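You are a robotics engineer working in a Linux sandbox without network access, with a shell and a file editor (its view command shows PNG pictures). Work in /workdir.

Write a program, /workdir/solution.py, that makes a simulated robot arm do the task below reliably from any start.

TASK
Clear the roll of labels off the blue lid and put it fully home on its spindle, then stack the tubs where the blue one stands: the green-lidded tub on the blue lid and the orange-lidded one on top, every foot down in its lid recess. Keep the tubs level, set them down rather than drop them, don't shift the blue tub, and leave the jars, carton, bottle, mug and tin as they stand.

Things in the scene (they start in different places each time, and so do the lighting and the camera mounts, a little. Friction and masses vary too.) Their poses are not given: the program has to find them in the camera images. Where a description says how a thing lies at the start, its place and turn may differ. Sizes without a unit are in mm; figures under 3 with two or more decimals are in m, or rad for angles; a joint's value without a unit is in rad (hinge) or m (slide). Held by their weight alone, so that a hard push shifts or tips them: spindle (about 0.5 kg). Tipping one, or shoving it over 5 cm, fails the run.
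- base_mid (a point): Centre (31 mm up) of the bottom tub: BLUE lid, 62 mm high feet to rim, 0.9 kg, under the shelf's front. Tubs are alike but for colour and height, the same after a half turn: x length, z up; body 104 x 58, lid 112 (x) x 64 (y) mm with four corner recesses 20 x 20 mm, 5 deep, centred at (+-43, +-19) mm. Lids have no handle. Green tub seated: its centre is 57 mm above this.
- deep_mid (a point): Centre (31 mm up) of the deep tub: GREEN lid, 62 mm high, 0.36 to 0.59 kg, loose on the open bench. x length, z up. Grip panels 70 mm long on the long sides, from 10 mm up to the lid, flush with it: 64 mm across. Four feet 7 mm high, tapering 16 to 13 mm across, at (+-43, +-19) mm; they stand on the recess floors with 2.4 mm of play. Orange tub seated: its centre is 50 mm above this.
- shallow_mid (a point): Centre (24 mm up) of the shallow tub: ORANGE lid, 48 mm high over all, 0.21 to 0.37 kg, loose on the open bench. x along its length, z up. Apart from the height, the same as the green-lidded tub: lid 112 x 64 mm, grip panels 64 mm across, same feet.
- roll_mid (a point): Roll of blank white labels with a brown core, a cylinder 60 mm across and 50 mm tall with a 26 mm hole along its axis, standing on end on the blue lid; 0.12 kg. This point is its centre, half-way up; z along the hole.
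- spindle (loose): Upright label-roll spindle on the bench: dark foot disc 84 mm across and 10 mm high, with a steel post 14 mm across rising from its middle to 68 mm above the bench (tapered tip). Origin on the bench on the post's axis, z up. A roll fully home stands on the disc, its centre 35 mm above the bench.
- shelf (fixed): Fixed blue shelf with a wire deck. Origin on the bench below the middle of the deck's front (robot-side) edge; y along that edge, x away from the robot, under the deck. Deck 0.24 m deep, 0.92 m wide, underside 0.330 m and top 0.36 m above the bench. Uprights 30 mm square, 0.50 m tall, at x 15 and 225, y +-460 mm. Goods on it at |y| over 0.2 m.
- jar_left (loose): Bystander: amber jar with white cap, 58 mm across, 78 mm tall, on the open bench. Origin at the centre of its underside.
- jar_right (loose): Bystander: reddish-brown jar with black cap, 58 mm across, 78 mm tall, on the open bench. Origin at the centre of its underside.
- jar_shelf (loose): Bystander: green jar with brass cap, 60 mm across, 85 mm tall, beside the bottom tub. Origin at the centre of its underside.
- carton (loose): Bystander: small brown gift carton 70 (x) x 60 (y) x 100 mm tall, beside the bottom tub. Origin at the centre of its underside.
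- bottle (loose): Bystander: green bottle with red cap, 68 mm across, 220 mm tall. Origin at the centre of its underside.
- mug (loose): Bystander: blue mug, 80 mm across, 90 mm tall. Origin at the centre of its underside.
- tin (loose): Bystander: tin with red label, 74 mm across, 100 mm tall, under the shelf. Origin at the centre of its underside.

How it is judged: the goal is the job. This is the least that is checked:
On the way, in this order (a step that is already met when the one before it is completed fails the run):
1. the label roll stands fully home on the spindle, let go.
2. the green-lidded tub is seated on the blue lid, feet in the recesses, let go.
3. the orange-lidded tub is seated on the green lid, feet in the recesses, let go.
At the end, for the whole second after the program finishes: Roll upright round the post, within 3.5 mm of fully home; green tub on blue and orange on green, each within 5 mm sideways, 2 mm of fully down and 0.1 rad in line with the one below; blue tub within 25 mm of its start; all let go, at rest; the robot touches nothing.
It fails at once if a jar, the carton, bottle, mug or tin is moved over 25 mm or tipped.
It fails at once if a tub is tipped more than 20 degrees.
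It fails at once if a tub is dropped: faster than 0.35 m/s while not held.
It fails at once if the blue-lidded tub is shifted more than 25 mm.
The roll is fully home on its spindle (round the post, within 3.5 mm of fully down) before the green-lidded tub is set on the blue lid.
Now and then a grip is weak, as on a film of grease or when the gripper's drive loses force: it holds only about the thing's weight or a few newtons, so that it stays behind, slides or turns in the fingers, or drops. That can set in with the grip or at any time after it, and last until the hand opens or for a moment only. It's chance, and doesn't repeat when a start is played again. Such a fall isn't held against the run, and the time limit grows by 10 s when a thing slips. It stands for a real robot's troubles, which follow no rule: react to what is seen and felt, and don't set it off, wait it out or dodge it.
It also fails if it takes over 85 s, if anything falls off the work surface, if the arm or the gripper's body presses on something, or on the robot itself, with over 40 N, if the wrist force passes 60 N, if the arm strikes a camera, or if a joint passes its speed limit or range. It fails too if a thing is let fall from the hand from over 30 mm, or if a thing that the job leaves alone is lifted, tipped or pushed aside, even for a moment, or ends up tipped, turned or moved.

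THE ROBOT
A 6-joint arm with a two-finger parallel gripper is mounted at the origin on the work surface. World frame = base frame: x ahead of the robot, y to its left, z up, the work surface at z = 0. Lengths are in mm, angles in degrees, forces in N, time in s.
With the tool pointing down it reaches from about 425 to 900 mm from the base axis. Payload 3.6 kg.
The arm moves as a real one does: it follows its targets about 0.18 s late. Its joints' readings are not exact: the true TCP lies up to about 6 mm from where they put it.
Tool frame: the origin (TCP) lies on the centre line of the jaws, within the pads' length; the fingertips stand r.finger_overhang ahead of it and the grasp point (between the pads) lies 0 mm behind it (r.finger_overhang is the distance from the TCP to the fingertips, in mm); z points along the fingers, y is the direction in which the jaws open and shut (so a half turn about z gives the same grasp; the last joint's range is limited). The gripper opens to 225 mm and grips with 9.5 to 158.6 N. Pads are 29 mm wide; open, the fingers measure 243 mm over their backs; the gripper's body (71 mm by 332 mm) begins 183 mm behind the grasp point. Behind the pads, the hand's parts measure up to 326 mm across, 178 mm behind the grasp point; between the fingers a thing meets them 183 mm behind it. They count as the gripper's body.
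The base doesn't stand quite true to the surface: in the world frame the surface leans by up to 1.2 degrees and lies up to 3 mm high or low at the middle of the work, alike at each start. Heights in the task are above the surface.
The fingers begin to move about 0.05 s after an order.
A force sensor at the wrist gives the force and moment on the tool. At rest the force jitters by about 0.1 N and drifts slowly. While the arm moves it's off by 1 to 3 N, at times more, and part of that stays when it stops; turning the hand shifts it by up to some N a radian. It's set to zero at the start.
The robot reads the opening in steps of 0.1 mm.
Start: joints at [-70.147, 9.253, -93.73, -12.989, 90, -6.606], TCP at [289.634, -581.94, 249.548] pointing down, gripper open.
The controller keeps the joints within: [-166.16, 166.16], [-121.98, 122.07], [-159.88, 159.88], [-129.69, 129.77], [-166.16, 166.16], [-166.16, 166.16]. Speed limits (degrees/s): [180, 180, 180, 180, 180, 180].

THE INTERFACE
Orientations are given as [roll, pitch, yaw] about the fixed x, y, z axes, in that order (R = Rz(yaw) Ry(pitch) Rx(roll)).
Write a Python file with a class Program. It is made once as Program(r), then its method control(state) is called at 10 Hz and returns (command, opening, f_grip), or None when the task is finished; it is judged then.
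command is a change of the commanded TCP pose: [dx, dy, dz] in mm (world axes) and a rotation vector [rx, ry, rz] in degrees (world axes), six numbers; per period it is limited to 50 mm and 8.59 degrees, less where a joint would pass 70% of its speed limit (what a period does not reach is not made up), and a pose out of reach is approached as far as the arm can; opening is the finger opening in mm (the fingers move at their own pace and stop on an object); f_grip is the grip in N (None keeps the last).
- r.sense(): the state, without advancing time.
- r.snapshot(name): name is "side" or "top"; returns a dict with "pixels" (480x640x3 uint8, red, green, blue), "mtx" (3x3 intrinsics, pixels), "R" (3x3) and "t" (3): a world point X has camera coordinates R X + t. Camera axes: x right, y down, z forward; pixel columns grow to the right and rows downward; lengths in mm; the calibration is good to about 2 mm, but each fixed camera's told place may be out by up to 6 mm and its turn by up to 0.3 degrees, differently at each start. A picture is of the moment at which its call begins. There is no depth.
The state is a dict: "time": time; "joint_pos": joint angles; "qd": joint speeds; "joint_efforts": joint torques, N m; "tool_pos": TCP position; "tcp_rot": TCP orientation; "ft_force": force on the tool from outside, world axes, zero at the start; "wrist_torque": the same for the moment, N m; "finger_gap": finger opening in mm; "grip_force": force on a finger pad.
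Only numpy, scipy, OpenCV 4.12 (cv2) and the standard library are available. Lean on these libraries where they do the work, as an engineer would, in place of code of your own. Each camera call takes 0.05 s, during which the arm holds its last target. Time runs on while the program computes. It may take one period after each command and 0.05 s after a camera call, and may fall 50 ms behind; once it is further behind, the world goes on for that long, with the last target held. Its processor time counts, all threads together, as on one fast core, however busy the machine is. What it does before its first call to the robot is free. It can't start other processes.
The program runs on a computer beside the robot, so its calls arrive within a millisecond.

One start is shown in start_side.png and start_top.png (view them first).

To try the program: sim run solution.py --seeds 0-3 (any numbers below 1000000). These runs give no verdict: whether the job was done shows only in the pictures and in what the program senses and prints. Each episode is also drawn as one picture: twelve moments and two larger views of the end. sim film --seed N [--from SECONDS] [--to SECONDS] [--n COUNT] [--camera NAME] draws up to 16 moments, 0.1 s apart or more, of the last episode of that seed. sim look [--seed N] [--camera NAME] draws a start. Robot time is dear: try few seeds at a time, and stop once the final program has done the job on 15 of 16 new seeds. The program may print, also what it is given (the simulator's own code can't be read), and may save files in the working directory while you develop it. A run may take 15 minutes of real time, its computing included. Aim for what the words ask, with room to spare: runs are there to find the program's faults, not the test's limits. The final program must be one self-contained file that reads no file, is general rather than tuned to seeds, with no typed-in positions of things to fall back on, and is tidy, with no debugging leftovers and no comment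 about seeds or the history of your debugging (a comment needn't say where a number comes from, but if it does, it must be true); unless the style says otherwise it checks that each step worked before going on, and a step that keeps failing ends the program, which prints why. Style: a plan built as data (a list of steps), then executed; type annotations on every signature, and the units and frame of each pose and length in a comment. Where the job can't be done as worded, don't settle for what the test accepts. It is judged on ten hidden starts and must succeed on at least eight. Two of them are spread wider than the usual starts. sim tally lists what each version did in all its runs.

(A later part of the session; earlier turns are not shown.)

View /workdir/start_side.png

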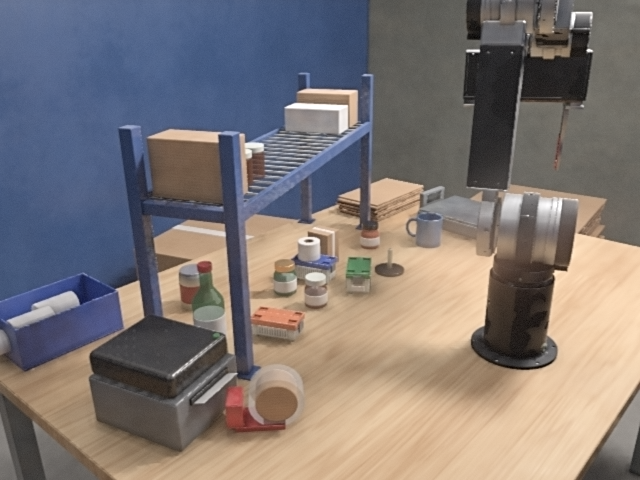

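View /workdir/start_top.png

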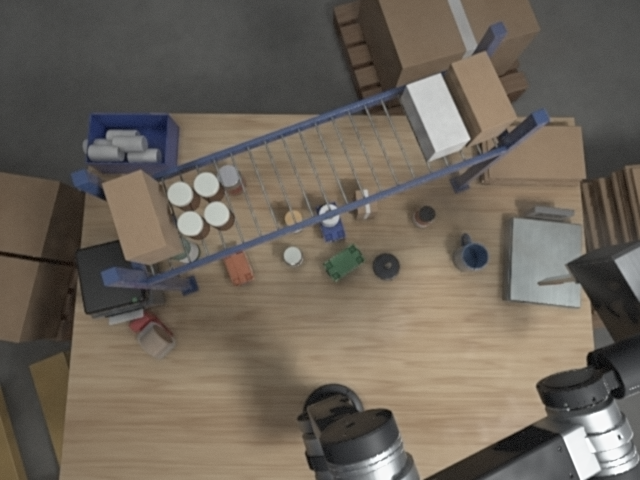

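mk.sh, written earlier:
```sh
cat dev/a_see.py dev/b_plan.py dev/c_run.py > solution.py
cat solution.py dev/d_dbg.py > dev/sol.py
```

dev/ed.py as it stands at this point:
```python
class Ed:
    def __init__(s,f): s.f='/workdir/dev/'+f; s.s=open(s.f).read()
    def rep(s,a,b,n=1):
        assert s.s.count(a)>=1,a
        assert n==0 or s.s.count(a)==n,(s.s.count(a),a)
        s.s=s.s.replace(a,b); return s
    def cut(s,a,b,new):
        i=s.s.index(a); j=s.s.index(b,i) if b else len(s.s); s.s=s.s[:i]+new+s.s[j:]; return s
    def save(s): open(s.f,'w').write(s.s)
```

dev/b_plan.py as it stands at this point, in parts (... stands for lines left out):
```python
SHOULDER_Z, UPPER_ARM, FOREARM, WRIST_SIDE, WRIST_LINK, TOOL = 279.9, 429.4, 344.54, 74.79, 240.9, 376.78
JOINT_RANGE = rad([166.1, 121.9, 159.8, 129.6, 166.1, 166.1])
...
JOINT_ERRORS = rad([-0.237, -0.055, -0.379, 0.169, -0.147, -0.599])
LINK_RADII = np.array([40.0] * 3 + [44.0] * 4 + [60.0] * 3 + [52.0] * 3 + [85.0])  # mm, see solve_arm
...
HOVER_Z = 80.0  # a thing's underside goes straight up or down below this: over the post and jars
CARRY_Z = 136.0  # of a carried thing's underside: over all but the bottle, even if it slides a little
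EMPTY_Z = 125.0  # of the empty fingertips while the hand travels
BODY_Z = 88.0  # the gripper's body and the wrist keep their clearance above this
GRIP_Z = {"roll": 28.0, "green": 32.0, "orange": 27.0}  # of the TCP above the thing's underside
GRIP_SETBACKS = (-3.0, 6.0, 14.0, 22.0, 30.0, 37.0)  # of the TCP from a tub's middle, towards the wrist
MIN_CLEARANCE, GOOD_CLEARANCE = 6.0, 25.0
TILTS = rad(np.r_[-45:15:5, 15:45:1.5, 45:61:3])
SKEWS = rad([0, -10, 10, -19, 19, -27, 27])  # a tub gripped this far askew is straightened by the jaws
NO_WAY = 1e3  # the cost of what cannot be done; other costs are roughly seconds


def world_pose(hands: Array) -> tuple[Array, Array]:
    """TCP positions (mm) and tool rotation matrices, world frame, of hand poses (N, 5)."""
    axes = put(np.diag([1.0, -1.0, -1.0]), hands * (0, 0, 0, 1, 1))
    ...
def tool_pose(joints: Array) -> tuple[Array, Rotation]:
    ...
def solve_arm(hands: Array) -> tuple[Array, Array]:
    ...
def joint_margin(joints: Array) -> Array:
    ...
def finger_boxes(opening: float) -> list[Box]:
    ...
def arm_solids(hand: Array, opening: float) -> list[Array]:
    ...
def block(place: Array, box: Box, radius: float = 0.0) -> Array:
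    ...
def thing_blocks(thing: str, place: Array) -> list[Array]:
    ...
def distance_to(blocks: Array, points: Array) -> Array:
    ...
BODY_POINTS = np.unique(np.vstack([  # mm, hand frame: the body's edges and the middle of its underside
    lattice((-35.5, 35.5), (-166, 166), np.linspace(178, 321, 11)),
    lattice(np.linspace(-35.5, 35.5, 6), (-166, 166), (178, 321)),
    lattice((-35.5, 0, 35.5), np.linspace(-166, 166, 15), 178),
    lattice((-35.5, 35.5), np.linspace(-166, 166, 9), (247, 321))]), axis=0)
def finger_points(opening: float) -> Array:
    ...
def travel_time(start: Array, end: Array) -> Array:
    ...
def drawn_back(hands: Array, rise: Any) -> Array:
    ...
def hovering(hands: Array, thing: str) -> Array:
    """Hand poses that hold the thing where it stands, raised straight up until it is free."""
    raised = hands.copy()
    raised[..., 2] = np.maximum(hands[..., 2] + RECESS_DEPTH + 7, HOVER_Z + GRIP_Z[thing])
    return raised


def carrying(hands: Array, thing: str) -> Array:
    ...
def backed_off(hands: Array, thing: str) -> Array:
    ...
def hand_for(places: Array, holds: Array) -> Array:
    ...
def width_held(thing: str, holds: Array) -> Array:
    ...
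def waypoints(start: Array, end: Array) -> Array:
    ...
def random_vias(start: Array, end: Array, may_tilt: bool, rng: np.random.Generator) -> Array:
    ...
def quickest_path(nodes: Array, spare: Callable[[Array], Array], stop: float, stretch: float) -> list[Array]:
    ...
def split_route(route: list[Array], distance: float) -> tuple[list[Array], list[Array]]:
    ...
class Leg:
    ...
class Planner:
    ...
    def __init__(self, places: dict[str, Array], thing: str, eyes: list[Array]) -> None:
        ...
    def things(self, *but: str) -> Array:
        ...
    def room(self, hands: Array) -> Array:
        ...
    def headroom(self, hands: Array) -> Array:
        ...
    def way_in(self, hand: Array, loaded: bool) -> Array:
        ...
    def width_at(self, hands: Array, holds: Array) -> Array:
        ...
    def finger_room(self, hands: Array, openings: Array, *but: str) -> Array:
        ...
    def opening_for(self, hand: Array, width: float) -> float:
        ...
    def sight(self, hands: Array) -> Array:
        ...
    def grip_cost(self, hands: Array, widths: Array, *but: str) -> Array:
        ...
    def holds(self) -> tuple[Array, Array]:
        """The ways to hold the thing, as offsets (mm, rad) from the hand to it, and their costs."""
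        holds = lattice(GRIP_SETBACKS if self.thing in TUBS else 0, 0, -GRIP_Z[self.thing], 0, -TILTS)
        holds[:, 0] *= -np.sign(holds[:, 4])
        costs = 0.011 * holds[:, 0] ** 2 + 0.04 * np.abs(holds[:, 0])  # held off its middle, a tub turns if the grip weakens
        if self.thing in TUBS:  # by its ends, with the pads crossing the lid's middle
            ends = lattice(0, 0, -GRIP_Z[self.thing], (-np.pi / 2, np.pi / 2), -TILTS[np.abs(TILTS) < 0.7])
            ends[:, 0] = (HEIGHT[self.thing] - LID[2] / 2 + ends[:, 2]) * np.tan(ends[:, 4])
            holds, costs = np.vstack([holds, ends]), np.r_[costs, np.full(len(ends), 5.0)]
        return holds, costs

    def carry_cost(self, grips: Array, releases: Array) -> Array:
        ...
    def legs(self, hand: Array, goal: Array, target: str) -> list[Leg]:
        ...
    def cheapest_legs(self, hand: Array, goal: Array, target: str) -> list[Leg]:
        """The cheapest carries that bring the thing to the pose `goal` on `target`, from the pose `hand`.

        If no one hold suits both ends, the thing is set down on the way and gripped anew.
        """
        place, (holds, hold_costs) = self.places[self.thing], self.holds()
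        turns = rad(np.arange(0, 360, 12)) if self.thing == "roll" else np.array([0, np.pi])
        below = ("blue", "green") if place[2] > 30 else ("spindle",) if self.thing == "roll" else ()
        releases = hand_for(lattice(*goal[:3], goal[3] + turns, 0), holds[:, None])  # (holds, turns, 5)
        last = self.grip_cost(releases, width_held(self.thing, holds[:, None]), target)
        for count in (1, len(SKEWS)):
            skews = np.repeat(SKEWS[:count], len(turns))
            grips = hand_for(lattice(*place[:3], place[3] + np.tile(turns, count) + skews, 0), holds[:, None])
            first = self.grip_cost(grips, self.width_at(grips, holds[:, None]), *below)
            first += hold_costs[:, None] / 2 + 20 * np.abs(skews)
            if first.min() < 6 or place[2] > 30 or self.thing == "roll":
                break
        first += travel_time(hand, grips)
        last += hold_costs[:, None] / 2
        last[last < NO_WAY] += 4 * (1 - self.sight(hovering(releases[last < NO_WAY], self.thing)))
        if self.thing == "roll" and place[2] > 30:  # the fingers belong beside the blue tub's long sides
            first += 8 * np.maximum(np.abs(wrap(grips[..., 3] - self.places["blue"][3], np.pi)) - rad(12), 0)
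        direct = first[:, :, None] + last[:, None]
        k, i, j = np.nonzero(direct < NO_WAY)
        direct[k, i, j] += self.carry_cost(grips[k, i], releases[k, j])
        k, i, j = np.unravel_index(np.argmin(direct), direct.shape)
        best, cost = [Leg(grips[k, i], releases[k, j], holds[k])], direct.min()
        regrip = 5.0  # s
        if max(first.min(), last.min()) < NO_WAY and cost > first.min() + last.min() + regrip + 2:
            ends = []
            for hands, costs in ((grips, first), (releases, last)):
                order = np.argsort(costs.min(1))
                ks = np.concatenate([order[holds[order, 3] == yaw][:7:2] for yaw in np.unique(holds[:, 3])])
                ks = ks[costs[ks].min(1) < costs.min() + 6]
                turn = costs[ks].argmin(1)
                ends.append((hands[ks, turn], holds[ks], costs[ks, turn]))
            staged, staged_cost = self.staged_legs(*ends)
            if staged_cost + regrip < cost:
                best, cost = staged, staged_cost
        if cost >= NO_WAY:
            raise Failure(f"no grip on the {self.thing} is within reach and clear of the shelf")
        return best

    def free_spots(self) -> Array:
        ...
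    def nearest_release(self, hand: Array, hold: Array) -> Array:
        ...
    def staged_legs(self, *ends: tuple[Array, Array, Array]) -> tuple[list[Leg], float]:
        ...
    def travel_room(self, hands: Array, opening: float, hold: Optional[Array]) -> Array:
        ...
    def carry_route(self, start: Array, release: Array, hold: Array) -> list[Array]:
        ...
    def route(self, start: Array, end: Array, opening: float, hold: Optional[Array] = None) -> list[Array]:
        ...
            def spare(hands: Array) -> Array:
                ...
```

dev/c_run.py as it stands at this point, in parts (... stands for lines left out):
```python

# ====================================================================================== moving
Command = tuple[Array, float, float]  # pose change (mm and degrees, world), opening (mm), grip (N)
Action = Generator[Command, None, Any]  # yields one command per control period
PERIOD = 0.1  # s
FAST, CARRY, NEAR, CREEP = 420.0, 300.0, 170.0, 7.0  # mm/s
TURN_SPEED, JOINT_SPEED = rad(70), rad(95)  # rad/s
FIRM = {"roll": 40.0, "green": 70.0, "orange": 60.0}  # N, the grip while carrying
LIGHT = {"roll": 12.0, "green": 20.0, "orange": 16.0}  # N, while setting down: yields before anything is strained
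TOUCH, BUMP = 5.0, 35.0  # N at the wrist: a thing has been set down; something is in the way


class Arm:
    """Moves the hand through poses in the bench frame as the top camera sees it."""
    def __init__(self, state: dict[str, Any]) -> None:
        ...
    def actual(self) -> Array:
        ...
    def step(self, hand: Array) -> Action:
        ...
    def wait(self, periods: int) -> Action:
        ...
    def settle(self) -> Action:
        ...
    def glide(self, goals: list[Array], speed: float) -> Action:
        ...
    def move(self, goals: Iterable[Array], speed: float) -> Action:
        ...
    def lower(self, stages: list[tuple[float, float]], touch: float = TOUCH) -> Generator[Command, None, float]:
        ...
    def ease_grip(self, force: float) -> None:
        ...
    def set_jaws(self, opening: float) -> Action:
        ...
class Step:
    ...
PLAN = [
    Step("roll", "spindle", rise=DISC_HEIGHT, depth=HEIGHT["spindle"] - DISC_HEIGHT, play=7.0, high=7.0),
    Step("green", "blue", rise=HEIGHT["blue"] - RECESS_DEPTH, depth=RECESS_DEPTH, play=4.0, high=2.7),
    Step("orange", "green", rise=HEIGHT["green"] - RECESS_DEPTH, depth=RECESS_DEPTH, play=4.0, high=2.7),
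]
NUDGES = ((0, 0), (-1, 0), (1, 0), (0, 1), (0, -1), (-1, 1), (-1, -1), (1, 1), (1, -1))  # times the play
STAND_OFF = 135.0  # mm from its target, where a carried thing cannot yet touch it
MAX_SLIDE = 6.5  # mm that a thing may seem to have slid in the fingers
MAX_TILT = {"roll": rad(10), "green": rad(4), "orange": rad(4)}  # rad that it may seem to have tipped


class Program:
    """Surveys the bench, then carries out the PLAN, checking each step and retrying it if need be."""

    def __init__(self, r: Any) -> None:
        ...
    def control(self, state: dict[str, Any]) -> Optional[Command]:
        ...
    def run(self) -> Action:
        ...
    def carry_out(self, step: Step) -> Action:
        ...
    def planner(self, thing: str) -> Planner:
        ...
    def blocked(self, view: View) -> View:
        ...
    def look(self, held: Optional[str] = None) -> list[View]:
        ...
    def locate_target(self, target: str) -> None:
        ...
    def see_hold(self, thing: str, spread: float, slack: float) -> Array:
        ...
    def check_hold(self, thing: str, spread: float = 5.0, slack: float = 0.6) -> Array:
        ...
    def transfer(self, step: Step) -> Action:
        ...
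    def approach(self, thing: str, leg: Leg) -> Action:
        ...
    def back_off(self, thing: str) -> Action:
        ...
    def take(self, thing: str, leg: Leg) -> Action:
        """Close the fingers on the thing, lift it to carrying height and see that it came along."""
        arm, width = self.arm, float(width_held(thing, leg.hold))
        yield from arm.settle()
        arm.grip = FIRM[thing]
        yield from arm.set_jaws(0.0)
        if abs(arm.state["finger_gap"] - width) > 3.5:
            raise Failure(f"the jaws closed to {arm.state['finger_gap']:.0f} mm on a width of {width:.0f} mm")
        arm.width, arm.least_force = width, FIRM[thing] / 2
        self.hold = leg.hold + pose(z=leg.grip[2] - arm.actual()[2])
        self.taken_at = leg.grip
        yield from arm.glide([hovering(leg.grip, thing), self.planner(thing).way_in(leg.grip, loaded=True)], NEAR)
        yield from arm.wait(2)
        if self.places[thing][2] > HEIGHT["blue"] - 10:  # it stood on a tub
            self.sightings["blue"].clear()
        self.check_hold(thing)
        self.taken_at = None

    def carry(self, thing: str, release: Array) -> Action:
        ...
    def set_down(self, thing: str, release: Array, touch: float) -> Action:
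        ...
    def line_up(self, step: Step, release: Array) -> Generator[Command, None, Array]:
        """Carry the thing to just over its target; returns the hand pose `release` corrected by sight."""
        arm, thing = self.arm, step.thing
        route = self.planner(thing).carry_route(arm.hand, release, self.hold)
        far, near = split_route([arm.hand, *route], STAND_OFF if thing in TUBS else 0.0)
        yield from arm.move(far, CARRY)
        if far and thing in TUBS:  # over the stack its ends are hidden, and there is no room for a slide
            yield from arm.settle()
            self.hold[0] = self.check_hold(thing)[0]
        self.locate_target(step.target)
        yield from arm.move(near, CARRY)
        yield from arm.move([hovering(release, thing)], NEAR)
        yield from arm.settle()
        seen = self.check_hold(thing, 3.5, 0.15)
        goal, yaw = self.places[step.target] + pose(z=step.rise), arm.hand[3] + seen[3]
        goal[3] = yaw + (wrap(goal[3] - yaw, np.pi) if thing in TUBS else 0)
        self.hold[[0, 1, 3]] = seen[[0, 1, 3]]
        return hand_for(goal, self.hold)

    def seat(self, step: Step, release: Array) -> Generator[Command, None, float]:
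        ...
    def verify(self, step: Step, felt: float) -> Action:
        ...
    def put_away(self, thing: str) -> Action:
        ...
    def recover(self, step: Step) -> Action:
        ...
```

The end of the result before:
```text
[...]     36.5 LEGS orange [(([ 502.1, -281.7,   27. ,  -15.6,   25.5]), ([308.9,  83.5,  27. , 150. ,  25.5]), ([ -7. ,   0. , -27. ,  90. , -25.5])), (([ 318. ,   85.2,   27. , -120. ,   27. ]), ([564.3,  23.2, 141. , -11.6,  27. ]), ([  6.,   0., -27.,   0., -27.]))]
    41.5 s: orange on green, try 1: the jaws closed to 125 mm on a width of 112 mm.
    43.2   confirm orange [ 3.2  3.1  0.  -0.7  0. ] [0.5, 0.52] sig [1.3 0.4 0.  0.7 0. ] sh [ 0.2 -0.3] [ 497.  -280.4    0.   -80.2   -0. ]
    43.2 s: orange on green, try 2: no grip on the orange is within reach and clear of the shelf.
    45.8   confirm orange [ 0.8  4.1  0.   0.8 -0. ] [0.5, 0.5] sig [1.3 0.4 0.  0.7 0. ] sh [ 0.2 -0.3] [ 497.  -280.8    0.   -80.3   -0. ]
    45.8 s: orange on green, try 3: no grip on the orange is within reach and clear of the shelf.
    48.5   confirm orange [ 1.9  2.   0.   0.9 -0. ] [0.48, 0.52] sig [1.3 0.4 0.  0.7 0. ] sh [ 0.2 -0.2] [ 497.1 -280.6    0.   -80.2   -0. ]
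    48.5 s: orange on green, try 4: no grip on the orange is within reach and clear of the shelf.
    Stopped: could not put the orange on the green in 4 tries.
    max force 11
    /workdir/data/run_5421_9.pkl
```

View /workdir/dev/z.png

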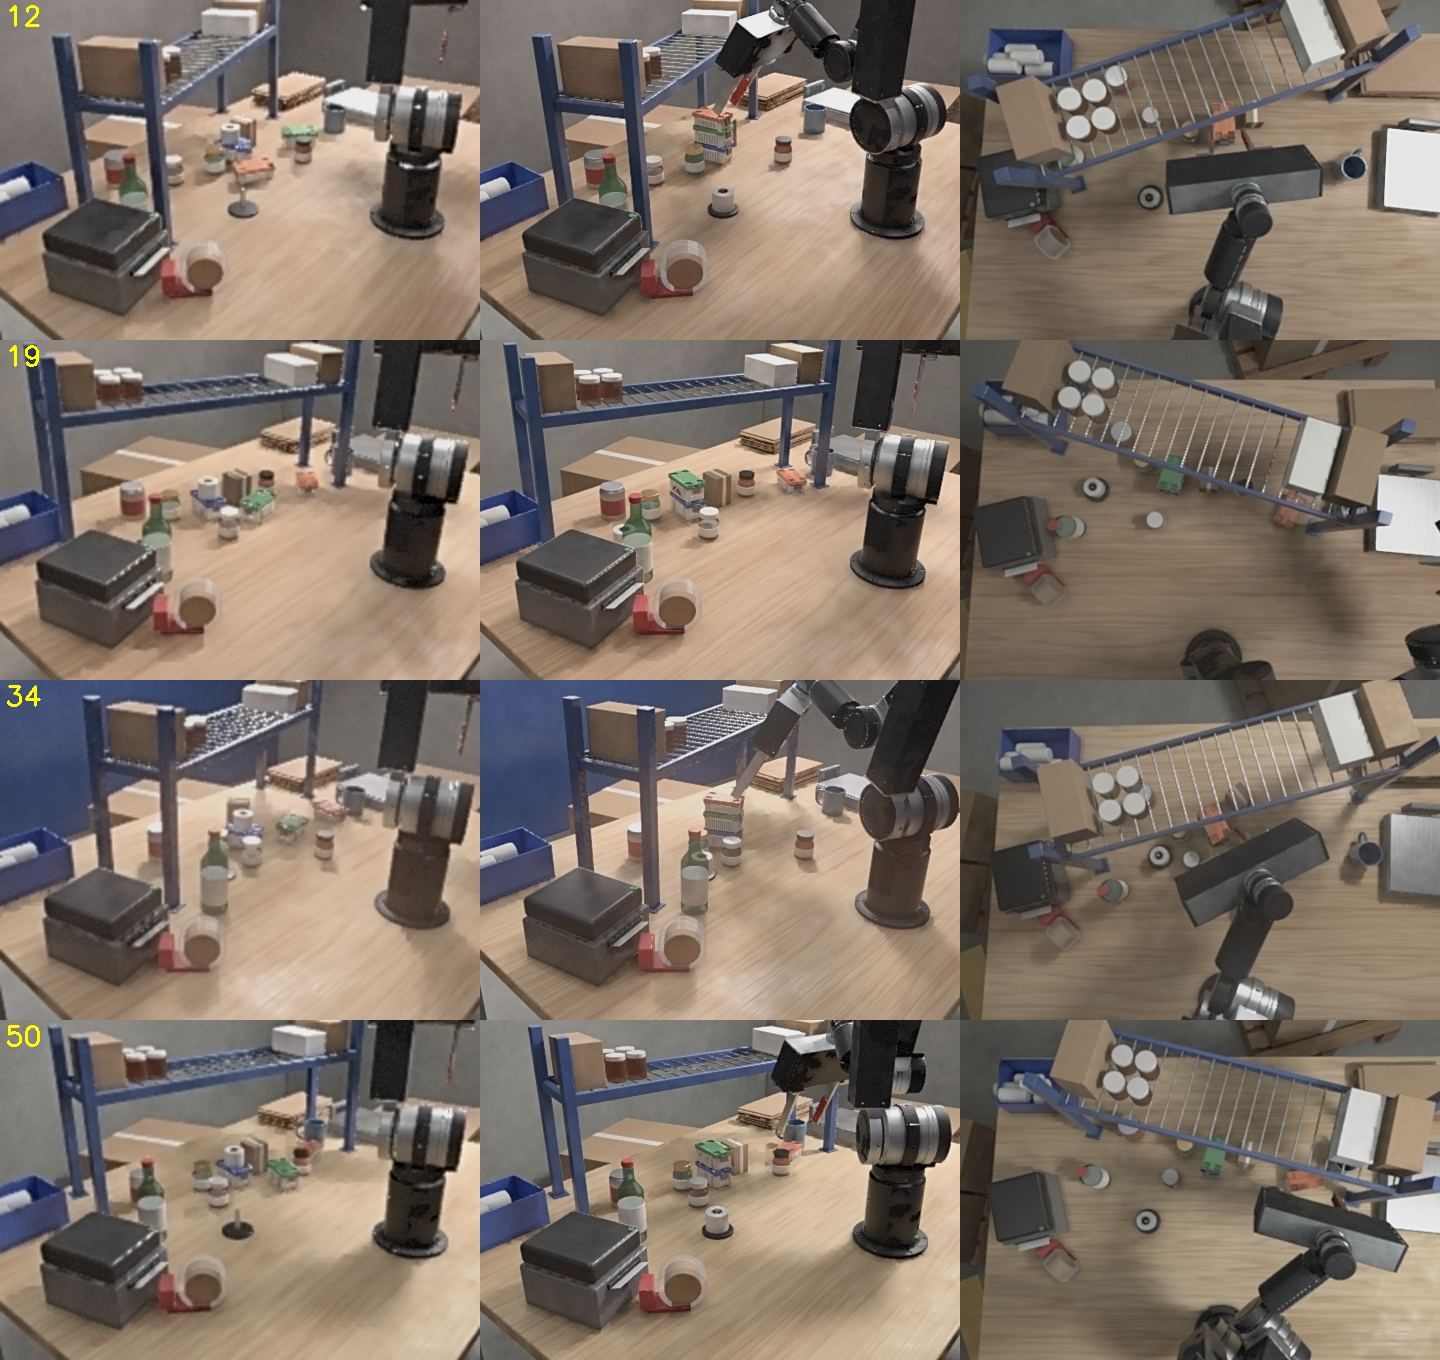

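```bash
cd /workdir; python3 -c "
import pickle,numpy as np
np.set_printoptions(precision=1,suppress=True,linewidth=200)
for f,a,b in (('5504_34',41.4,44.2),('5540_105',30.6,34.2)):
  S,L,P=pickle.load(open('data/run_%s.pkl'%f,'rb'))
  print(L[(L[:,0]>a)&(L[:,0]<b)][:,[0,1,2,3,4,5,9,10,11]])"
```

```text
[[ 41.4  67.5  55.9   1.3   0.4  -3.7 576.3 -16.1 170.8]
 [ 41.5  67.5  55.9   0.7  -0.1  -3.4 578.5 -14.3 169.5]
 [ 41.6  67.5  55.9   0.7  -0.4  -1.9 579.9 -13.1 167.4]
 [ 41.7  67.5  55.9   1.   -0.7  -3.1 581.1 -11.5 162.2]
 [ 41.8  67.5  55.9   1.5  -0.9  -3.9 582.1 -10.2 157.3]
 [ 41.9  67.5  55.9   1.4  -0.9  -3.8 582.4  -9.3 154.7]
 [ 42.   67.5  55.9   0.8  -0.8  -3.8 582.5  -8.8 153.7]
 [ 42.1  67.5  55.9   0.7  -0.7  -3.5 582.4  -8.5 153.4]
 [ 42.3  66.2  15.4   0.6   0.1  -2.7 582.4  -8.5 153.2]
 [ 42.4  66.2  15.4   0.8  -0.7  -2.3 582.4  -8.5 153.2]
 [ 42.5  66.2  15.4   0.5  -1.   -1.8 582.   -8.3 152.9]
 [ 42.6  66.2  15.4   1.   -1.1  -2.2 580.9  -8.  151.9]
 [ 42.7  66.2  15.4   1.7  -1.2  -2.9 580.2  -7.8 151.4]
 [ 42.8  66.2  15.4   1.3  -0.8  -2.3 580.2  -7.8 152. ]
 [ 42.9  66.2  15.4   1.3  -0.9  -2.7 580.2  -7.8 152.7]
 [ 43.   66.2  15.4   1.4  -1.1  -2.  580.2  -7.8 153. ]
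 [ 43.1  66.2  15.4   0.8  -1.   -2.4 580.2  -7.8 153.2]
 [ 43.2  66.2  15.4   0.8  -0.8  -2.  580.5  -7.9 152.5]
 [ 43.3  66.2  15.4   0.5  -1.2  -1.5 580.5  -7.9 151. ]
 [ 43.4  66.   15.6   0.9  -1.8  -1.8 580.5  -7.6 149.7]
 [ 43.5  66.   15.4   0.9  -1.4  -1.8 580.4  -7.4 148.5]
 [ 43.6  65.9  15.4   0.5  -0.9  -0.6 580.4  -7.4 147.5]
 [ 43.7  65.9  15.4   0.4  -1.2  -0.7 580.4  -7.4 146.6]
 [ 43.8  65.8  15.5  -0.4  -1.8   2.6 580.5  -7.4 146.1]
 [ 43.9  65.8  15.2   0.   -1.7   3.5 580.8  -7.3 145.9]
 [ 44.   65.7  15.4   0.7  -0.   -2.8 580.8  -7.  145.9]
 [ 44.1  65.7  15.5   2.9  -2.   -2.5 580.   -6.8 144.9]]
[[ 30.7  63.7  70.   -0.5  -0.4  -4.5 570.  135.9 142. ]
 [ 30.8  63.7  70.   -0.8  -0.3  -5.7 575.4 133.6 129.5]
 [ 30.9  63.7  70.    0.1   0.4  -6.4 580.7 131.9 119.8]
 [ 31.   63.7  70.   -0.7  -0.4  -7.  584.2 131.  113.9]
 [ 31.1  63.7  70.   -0.1   0.4  -6.  587.  131.6 112.4]
 [ 31.2  63.7  70.   -0.5   0.5  -5.  588.7 132.1 112.6]
 [ 31.3  63.7  70.   -0.5   0.2  -5.  589.6 132.5 112.8]
 [ 31.5  63.9  20.   -0.6   0.3  -5.5 590.3 133.  113.1]
 [ 31.6  63.9  20.   -0.9   0.5  -5.7 591.4 133.3 113.9]
 [ 31.7  63.9  20.    1.2   0.8  -3.7 593.7 133.9 115.9]
 [ 31.8  63.9  20.   -0.7  -0.3  -4.8 593.1 133.7 115.4]
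 [ 31.9  63.9  20.   -0.6   0.1  -5.2 591.8 133.3 114.4]
 [ 32.   63.9  20.   -0.3   0.6  -5.  591.  133.2 113.8]
 [ 32.1  63.9  20.   -0.4   0.4  -5.  590.6 133.1 113.5]
 [ 32.2  63.9  20.   -0.3   0.2  -4.4 590.3 133.1 113.2]
 [ 32.3  63.9  20.   -0.4  -0.   -4.3 590.2 133.1 111.5]
 [ 32.4  63.9  20.   -0.9   0.2  -4.8 590.1 133.1 108.5]
 [ 32.5  63.9  20.   -1.   -0.1  -4.8 590.  133.1 105. ]
 [ 32.6  63.9  20.   -1.   -0.3  -5.8 590.  133.  101.6]
 [ 32.7  63.9  20.   -1.   -0.   -5.5 589.9 133.   99.4]
 [ 32.8  63.9  20.   -0.7   0.5  -4.9 590.  133.   98.4]
 [ 32.9  63.9  20.   -1.    0.2  -4.9 590.  133.1  97.6]
 [ 33.   63.9  20.   -0.7   0.4  -5.1 590.  133.1  96.9]
 [ 33.1  63.9  20.   -0.8   0.4  -4.8 590.  133.1  96.2]
 [ 33.2  63.9  20.   -0.9  -0.6  -4.7 590.  133.   95.5]
 [ 33.3  63.9  20.   -1.4  -1.3  -4.5 590.  133.   94.7]
 [ 33.4  63.9  20.   -1.2  -1.2  -4.4 590.  133.   94. ]
 [ 33.5  63.9  20.   -1.3  -1.2  -4.  590.  133.   93.3]
 [ 33.6  63.9  20.   -1.7  -0.8  -3.9 590.  133.   92.6]
 [ 33.7  63.9  20.   -2.   -1.1  -4.  590.  133.   91.9]
 [ 33.8  63.9  20.   -3.5  -0.3  -2.6 590.  133.   91.1]
 [ 33.9  63.9  20.   -4.9  -0.6   3.8 590.3 133.1  91.1]
 [ 34.   63.9  20.   -5.3  -1.1   6.5 590.6 133.1  91.1]
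 [ 34.1  66.9   0.   -0.3  -0.1  -0.1 590.6 133.2  91. ]
 [ 34.2  78.5   0.   -0.1  -0.2   0.9 590.6 133.2  91. ]]
```

```bash
cd /workdir; export OMP_NUM_THREADS=1 OPENBLAS_NUM_THREADS=1; python3 - <<'E'
import sys; sys.path.insert(0,'/workdir/dev')
from ed import Ed
e=Ed('b_plan.py')
e.rep("# a tub gripped this far askew is straightened by the jaws","# a tub gripped this far askew can be shoved square")
e.rep("first += hold_costs[:, None] / 2 + 20 * np.abs(skews)\n            if first.min() < 6 or","first += hold_costs[:, None] / 2 + (skews != 0) * (10 + 20 * np.abs(skews) + NO_WAY * (holds[:, 3:4] != 0))\n            if first.min() < 18 or")
e.rep("costs = 0.011 * holds[:, 0] ** 2 + 0.04 * np.abs(holds[:, 0])  # held off its middle, a tub turns if the grip weakens","lever = np.abs(holds[:, 0]) * HEIGHT[self.thing] / HEIGHT[\"orange\"]  # the deeper tub is the heavier\n        costs = 0.011 * lever ** 2 + 0.04 * lever  # held off its middle, a tub sags in the fingers")
e.rep("hands[..., 2] + RECESS_DEPTH + 7","hands[..., 2] + RECESS_DEPTH + 10")
e.save()
e=Ed('c_run.py')
e.rep('{"roll": 40.0, "green": 70.0, "orange": 60.0}','{"roll": 40.0, "green": 100.0, "orange": 80.0}')
e.rep("MAX_SLIDE = 6.5","MAX_SLIDE = 8.0").rep('"green": rad(4), "orange": rad(4)}','"green": rad(5), "orange": rad(5)}')
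e.rep("MAX_SLIDE = ","SHOVE = 6.0  # mm to either side, by which a tub that stands askew is pushed square\nOVERSHOOT = 1.2  # mm towards the fingertips: how far, on average, tubs land beyond where they are aimed\nMAX_SLIDE = ")
e.rep("""        if abs(arm.state["finger_gap"] - width) > 3.5:
""","""        for side in (-1, 1) * 4 * (thing in TUBS):  # askew it jams, so each finger in turn pushes it
            if not 2.5 < arm.state["finger_gap"] - width < 25:
                break
            yield from arm.set_jaws(arm.state["finger_gap"] + 2 * SHOVE + 2)
            yield from arm.move([compose(leg.grip, pose(y=side * SHOVE))], NEAR)
            yield from arm.set_jaws(0.0)
            print('shove',arm.state["finger_gap"])
        if abs(arm.state["finger_gap"] - width) > 3.5:
""")
e.rep("""        self.hold[[0, 1, 3]] = seen[[0, 1, 3]]
""","""        self.hold[[0, 1, 3]] = seen[[0, 1, 3]] + (OVERSHOOT * np.sign(arm.hand[4]) * (thing in TUBS), 0, 0)
""")
e.save()
E
sh dev/mk.sh;python3 dev/tp.py > dev/tp.txt; grep -E '^(11|13|15|18|34|38|41|46|48|49|50|53|54|58|59) |FAIL' dev/tp.txt; for s in 19 ; do sim run dev/sol.py --seeds $s > dev/log_$s.txt; cut -c1-330 dev/log_$s.txt | grep -v -E 'look hand|drawn|1 run|printed' | tail -28; done
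```

```text
11 0.4 11  |r   [46. 54.][92. 54.]0,0 c[25. 22.] f[9.] s[10.] [2, 1] |g   [47. 29.][11. 29.]-3,-3 c[62. 20.] f[37.] s[10.] [1, 1] |o R [59. 15.][11. 32.]22,6 c[10. 16.] f[41.] s[10.] [2, 1, 2]
13 0.8 13  |r   [-7. 24.][17. 24.]0,0 c[24. 23.] f[31.] s[8.] [2, 1] |g R [38. 51.][-17.  29.]-3,6 c[10. 28.] f[13.] s[10.] [2, 1, 2] |o R [4. 0.][-17.  35.]0,6 c[39. 26.] f[14.] s[10.] [1, 1, 2]
15 0.4 6  |r R [ 2. 23.][2. 0.]0,-0 c[25. 39.] f[48.] s[2.] [1, 2, 1] [453.  71. 143.   2.   0.] [563. -67.  90.   2.  23.]  FAIL green no grip on the green is within reach and clear of the shelf
18 0.7 13  |r   [-16.  21.][-18.  21.]0,0 c[26. 21.] f[37.] s[10.] [2, 1] |g R [-80.  54.][-18.  32.]6,-3 c[20. 37.] f[27.] s[10.] [1, 1, 1] |o R [-20.  15.][-18.  27.]22,-3 c[10. 24.] f[57.] s[10.] [2, 1, 2]
34 0.8 12  |r   [62. 60.][87. 60.]0,0 c[24.  8.] f[48.] s[10.] [1, 2] |g E [11.  0.][28. 26.]-0,14 c[37. 12.] f[122.] s[10.] [3, 1, 1] |o   [-6. 29.][28. 29.]22,22 c[25. 11.] f[20.] s[10.] [2, 2]
38 0.6 9  |r   [-17.  20.][-53.  20.]0,0 c[27. 44.] f[26.] s[10.] [3, 1] |g E [-2.  0.][-31.  29.]-0,6 c[28. 18.] f[38.] s[10.] [1, 1, 2] [532.   6. 151. -31.  29.] [437.  -1.  32.  -2.   0.]  FAIL orange no grip on the orange is within reach and clear of the shelf
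41 0.4 12  |r   [ 6. 23.][-5. 23.]0,0 c[21. 25.] f[39.] s[10.] [1, 1] |g R [13.  0.][ 9. 26.]0,-3 c[29. 21.] f[49.] s[8.] [1, 1, 1] |o E [-5. 10.][ 9. 27.]-3,6 c[23. 19.] f[84.] s[10.] [2, 1, 2]
46 1.1 14  |r   [-13.  26.][-10.  26.]0,0 c[20. 15.] f[30.] s[9.] [3, 2] |g R [3. 5.][-5. 26.]14,-3 c[10. 19.] f[16.] s[9.] [1, 1, 2] |o E [-29.  10.][-5. 27.]-3,6 c[14. 15.] f[36.] s[10.] [2, 1, 2]
48 1.1 14  |r R [ 7. 26.][9. 0.]0,-0 c[18. 27.] f[31.] s[2.] [2, 2, 1] |g E [3. 0.][10. 23.]-0,-3 c[40. 20.] f[116.] s[6.] [1, 1, 2] |o R [-26.  15.][10. 26.]-3,6 c[19. 18.] f[51.] s[10.] [2, 1, 2]
49 2.2 18  |r   [-14.  21.][-51.  21.]0,0 c[26. 33.] f[31.] s[10.] [3, 1] |g R [-27.   5.][-13.  24.]-3,-3 c[24. 25.] f[20.] s[8.] [1, 1, 2] |o R [-88.  57.][-13.  27.]-3,-3 c[ 6. 22.] f[-3.] s[10.] [5, 3, 2]
50 0.4 12  |r   [-4. 23.][-17.  23.]0,0 c[21. 17.] f[38.] s[9.] [1, 1] |g R [31.  5.][10. 30.]-3,6 c[36. 15.] f[56.] s[10.] [1, 1, 1] |o R [68. 51.][10. 30.]6,30 c[23. 15.] f[12.] s[10.] [2, 1, 2]
53 0.5 12  |r   [ 6. 24.][32. 24.]0,0 c[19. 40.] f[37.] s[10.] [1, 1] |g   [18. 23.][15. 23.]6,6 c[20. 16.] f[73.] s[8.] [2, 2] |o E [28.  5.][-165.  -25.]-1,-14 c[20. 17.] f[47.] s[10.] [1, 1, 2]
54 2.7 17  |r   [-9. 23.][-23.  23.]0,0 c[24. 24.] f[39.] s[10.] [2, 1] |g E [-176.  -10.][-3. 26.]4,6 c[ 9. 13.] f[39.] s[9.] [2, 3, 3] |o   [29. 26.][-3. 26.]22,22 c[19. 14.] f[60.] s[10.] [2, 3]
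58 0.8 13  |r   [26. 27.][49. 27.]0,0 c[25. 25.] f[30.] s[10.] [1, 1] |g R [-16.  21.][29. 33.]22,-3 c[15. 21.] f[25.] s[10.] [2, 2, 1] |o R [-45.  10.][29. 36.]-3,6 c[30. 18.] f[37.] s[10.] [2, 1, 2]
59 0.5 11  |r   [-8. 26.][-80.  26.]0,0 c[27. 25.] f[35.] s[10.] [1, 1] |g R [-88.  48.][-19.  30.]-3,6 c[22. 17.] f[38.] s[10.] [1, 1, 1] |o R [9. 0.][-19.  33.]0,14 c[43. 16.] f[56.] s[10.] [2, 1, 2]
    shove 65.448
    49.1   see_hold orange [ 2.5 -0.7  1.3 -0.1  1.8] [0.15, 0.17] sig [4.4 0.8 1.9 0.7 2. ] sh [-0.1 -0.2] 
    54.3   lower: above floor 0.0 dF [ 0.4 -0.9  1. ] z [1.1 1.  0.9 0.9 0.9 1. ]
    57.4   see_hold orange [ 9.2 -2.7  1.8  0.3 -0.5] [0.27, 0.28] sig [3.  0.6 1.6 0.6 0.7] sh [ 0.5 -0.1] 
    59.0   see_hold orange [ 3.7 -0.2  3.1 -0.  -0.3] [0.18, 0.17] sig [4.3 0.7 1.9 0.7 0.5] sh [ 0.  -0.3] 
    59.0   locate_target green [ 0.5  0.1  0.   1.8 -0. ] [0.5, 0.63] sig [0.6 0.4 0.  0.8 0. ] sh [ 0.6 -0. ] 
    59.0   locate_target green [ 3.7 -1.6  0.  -0.  -0. ] [0.47, 0.58] sig [0.6 0.4 0.  0.8 0. ] sh [ 0.6 -0. ] 
    61.0   see_hold orange [ 3.9  5.   1.8 -0.  -0.3] [0.22, 0.45] sig [2.2 0.6 0.7 0.6 0.6] sh [-0. -0.] 
    62.8   lower: above floor 12.8 dF [-2.2 -0.6 10. ] z [-0.   0.1 -0.1  3.3  8.1 10. ]
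    65.3   lower: above floor 12.5 dF [-2.2 -0.   8.5] z [-0.7 -0.7 -0.8  1.2  5.2  8.5]
    67.6   lower: above floor 12.9 dF [-3.1 -0.7  9.4] z [-0.  -0.6 -0.5 -0.4  7.3  9.4]
    69.6   lower: above floor 12.8 dF [-2.5 -0.7  9.3] z [ 0.7  0.4 -0.1 -0.   6.7  9.3]
    71.8   lower: above floor 12.8 dF [-2.9 -0.3 10.2] z [-0.  -0.1  0.   3.8  8.3 10.2]
    73.9   lower: above floor 12.6 dF [-1.6 -0.3  8.7] z [ 0.1 -0.2 -0.  -0.   5.3  8.7]
    76.1   lower: above floor 12.8 dF [-2.9 -0.2 10.6] z [ 0.1  0.1  0.4  3.7  8.3 10.6]
    78.3   lower: above floor 12.8 dF [-2.2 -0.6  8.9] z [ 0.2 -0.6 -0.8 -1.   6.7  8.9]
    80.5   lower: above floor 12.8 dF [-2.7 -0.6 10.2] z [-0.3 -0.2 -0.2  4.   8.2 10.2]
    81.9   verify orange [ 9.2 -4.7  6.6  0.5  0.2] [0.25, 0.83] sig [1.1 0.7 0.7 1.1 0.7] sh [ 0. -0.] 
    81.9 s: orange on green, try 1: it is not seated: 9.2 mm aside, 6.2 mm high, 54% of its outline seen.
    82.4   confirm orange [ 0.8  1.  -0.9  4.7 -0. ] [0.3, 0.7] sig [1.  0.8 2.1 0.9 0. ] sh [-0.2  0.3] [595.7 128.2 118.7 -18.1  -0. ]
    82.4 LEGS orange [(([598.6, 127.3, 145.7, -18.1,  31.5]), ([588. , 140.2, 141. , -12.8,  31.5]), ([ -3. ,   0. , -27. ,   0. , -31.5]))]
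    85.8   see_hold orange [-2.4 -3.6 -1.3  0.2 -2.3] [0.27, 0.32] sig [1.4 0.7 1.6 0.6 0.9] sh [-0.1  0. ] 
    85.8   locate_target green [-0.3 -3.8  0.  -1.  -0. ] [0.02, 0.58] sig [3.7 1.8 0.  0.9 0. ] sh [ 0.2 -0.1] 
    85.8   locate_target green [ 4.5 -3.4  0.   2.1 -0. ] [0.02, 0.55] sig [4.1 2.  0.  0.9 0. ] sh [-0.2 -0.6] 
    87.2   see_hold orange [-3.6  3.3  1.5  0.4 -1.7] [0.17, 0.38] sig [1.1 0.8 0.8 0.6 0.8] sh [ 0. -0.] 
    89.2   lower: above floor 11.1 dF [ 1.6 -0.8  5.7] z [0.4 0.5 1.3 3.3 5.5 5.7]
    91.6   lower: above floor 11.9 dF [-1.9  0.1  8. ] z [ 0.1  0.1 -0.3  2.5  6.   8. ]
    94.1   lower: above floor 12.0 dF [-2.7 -1.   9.1] z [-0.2 -0.4 -0.2  0.2  6.6  9.1]
```

```bash
cd /workdir; export OMP_NUM_THREADS=1 OPENBLAS_NUM_THREADS=1; cut -c1-330 dev/log_19.txt | sed -n '1,3p;26,62p'; python3 - <<'E'
import sys,pickle; sys.path.insert(0,'dev')
import numpy as np
np.set_printoptions(precision=1,suppress=True,linewidth=200)
import os,glob
f=max(glob.glob('data/run_*'),key=os.path.getmtime);print(f)
E
```

```bash
cd /workdir; sim film --seed 19 --from 47 --to 62 --n 16 --camera side
```

```text
seed 19: stopped at 95.01 s: out of time (95.01 s, 1.86 s of it while the program computed)
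  peaks (forces smoothed over 0.04 s; joint_speed as a share of its limit): {'wrist_N': 14.9, 'joint_speed': 0.52}
  printed:
    37.8   verify green [-3.6  1.6  0.6 -0.6 -0.7] [0.55, 0.68] sig [1.1 0.4 0.7 0.8 0.6] sh [0.1 0. ] 
    37.8 s: green is on blue: 3.6 mm aside, 1.0 mm high, 62% of its outline seen.
    37.8 LEGS orange [(([ 457.7, -210.6,   27. ,  -20.3,   15. ]), ([311.2, 201.7,  27. , -80. ,  15. ]), ([ 22.,   0., -27.,   0., -15.])), (([315.5, 177. ,  27. , -80. ,  28.5]), ([587.5, 140.1, 141. , -14.6,  28.5]), ([ -3. ,   0. , -27. ,   0. , -28.5]))]
    40.5   look hand [ 1.3 -0.7 -0.   0.1  0. ] [0.73] sig [0.2 0.2 0.  0.1 0. ] sh [0. 0.] 
    shove 72.36
    shove 72.89999999999999
    shove 67.824
    shove 68.79599999999999
    shove 65.448
    49.1   see_hold orange [ 2.5 -0.7  1.3 -0.1  1.8] [0.15, 0.17] sig [4.4 0.8 1.9 0.7 2. ] sh [-0.1 -0.2] 
    54.3   lower: above floor 0.0 dF [ 0.4 -0.9  1. ] z [1.1 1.  0.9 0.9 0.9 1. ]
    57.4   see_hold orange [ 9.2 -2.7  1.8  0.3 -0.5] [0.27, 0.28] sig [3.  0.6 1.6 0.6 0.7] sh [ 0.5 -0.1] 
    59.0   see_hold orange [ 3.7 -0.2  3.1 -0.  -0.3] [0.18, 0.17] sig [4.3 0.7 1.9 0.7 0.5] sh [ 0.  -0.3] 
    59.0   locate_target green [ 0.5  0.1  0.   1.8 -0. ] [0.5, 0.63] sig [0.6 0.4 0.  0.8 0. ] sh [ 0.6 -0. ] 
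    59.0   locate_target green [ 3.7 -1.6  0.  -0.  -0. ] [0.47, 0.58] sig [0.6 0.4 0.  0.8 0. ] sh [ 0.6 -0. ] 
    61.0   see_hold orange [ 3.9  5.   1.8 -0.  -0.3] [0.22, 0.45] sig [2.2 0.6 0.7 0.6 0.6] sh [-0. -0.] 
    62.8   lower: above floor 12.8 dF [-2.2 -0.6 10. ] z [-0.   0.1 -0.1  3.3  8.1 10. ]
    65.3   lower: above floor 12.5 dF [-2.2 -0.   8.5] z [-0.7 -0.7 -0.8  1.2  5.2  8.5]
    67.6   lower: above floor 12.9 dF [-3.1 -0.7  9.4] z [-0.  -0.6 -0.5 -0.4  7.3  9.4]
    69.6   lower: above floor 12.8 dF [-2.5 -0.7  9.3] z [ 0.7  0.4 -0.1 -0.   6.7  9.3]
    71.8   lower: above floor 12.8 dF [-2.9 -0.3 10.2] z [-0.  -0.1  0.   3.8  8.3 10.2]
    73.9   lower: above floor 12.6 dF [-1.6 -0.3  8.7] z [ 0.1 -0.2 -0.  -0.   5.3  8.7]
    76.1   lower: above floor 12.8 dF [-2.9 -0.2 10.6] z [ 0.1  0.1  0.4  3.7  8.3 10.6]
    78.3   lower: above floor 12.8 dF [-2.2 -0.6  8.9] z [ 0.2 -0.6 -0.8 -1.   6.7  8.9]
    80.5   lower: above floor 12.8 dF [-2.7 -0.6 10.2] z [-0.3 -0.2 -0.2  4.   8.2 10.2]
    81.9   look hand [-1.5  0.6 -0.   0.3  0. ] [0.84] sig [0.1 0.2 0.  0.1 0. ] sh [0. 0.] 
    81.9   verify orange [ 9.2 -4.7  6.6  0.5  0.2] [0.25, 0.83] sig [1.1 0.7 0.7 1.1 0.7] sh [ 0. -0.] 
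    81.9 s: orange on green, try 1: it is not seated: 9.2 mm aside, 6.2 mm high, 54% of its outline seen.
    82.4   look hand [0.  0.  0.  0.3 0. ] [0.85] sig [0.1 0.2 0.  0.1 0. ] sh [0. 0.] 
    82.4   confirm orange [ 0.8  1.  -0.9  4.7 -0. ] [0.3, 0.7] sig [1.  0.8 2.1 0.9 0. ] sh [-0.2  0.3] [595.7 128.2 118.7 -18.1  -0. ]
    82.4 LEGS orange [(([598.6, 127.3, 145.7, -18.1,  31.5]), ([588. , 140.2, 141. , -12.8,  31.5]), ([ -3. ,   0. , -27. ,   0. , -31.5]))]
    83.3   look hand [-0.   0.2  0.   0.3  0. ] [0.85] sig [0.1 0.2 0.  0.1 0. ] sh [0. 0.] 
    85.8   see_hold orange [-2.4 -3.6 -1.3  0.2 -2.3] [0.27, 0.32] sig [1.4 0.7 1.6 0.6 0.9] sh [-0.1  0. ] 
    85.8   locate_target green [-0.3 -3.8  0.  -1.  -0. ] [0.02, 0.58] sig [3.7 1.8 0.  0.9 0. ] sh [ 0.2 -0.1] 
    85.8   locate_target green [ 4.5 -3.4  0.   2.1 -0. ] [0.02, 0.55] sig [4.1 2.  0.  0.9 0. ] sh [-0.2 -0.6] 
    87.2   see_hold orange [-3.6  3.3  1.5  0.4 -1.7] [0.17, 0.38] sig [1.1 0.8 0.8 0.6 0.8] sh [ 0. -0.] 
    89.2   lower: above floor 11.1 dF [ 1.6 -0.8  5.7] z [0.4 0.5 1.3 3.3 5.5 5.7]
data/run_5421_9.pkl
```

```text
picture: /workdir/pics/part_1_19.png
```

View /workdir/pics/part_1_19.png

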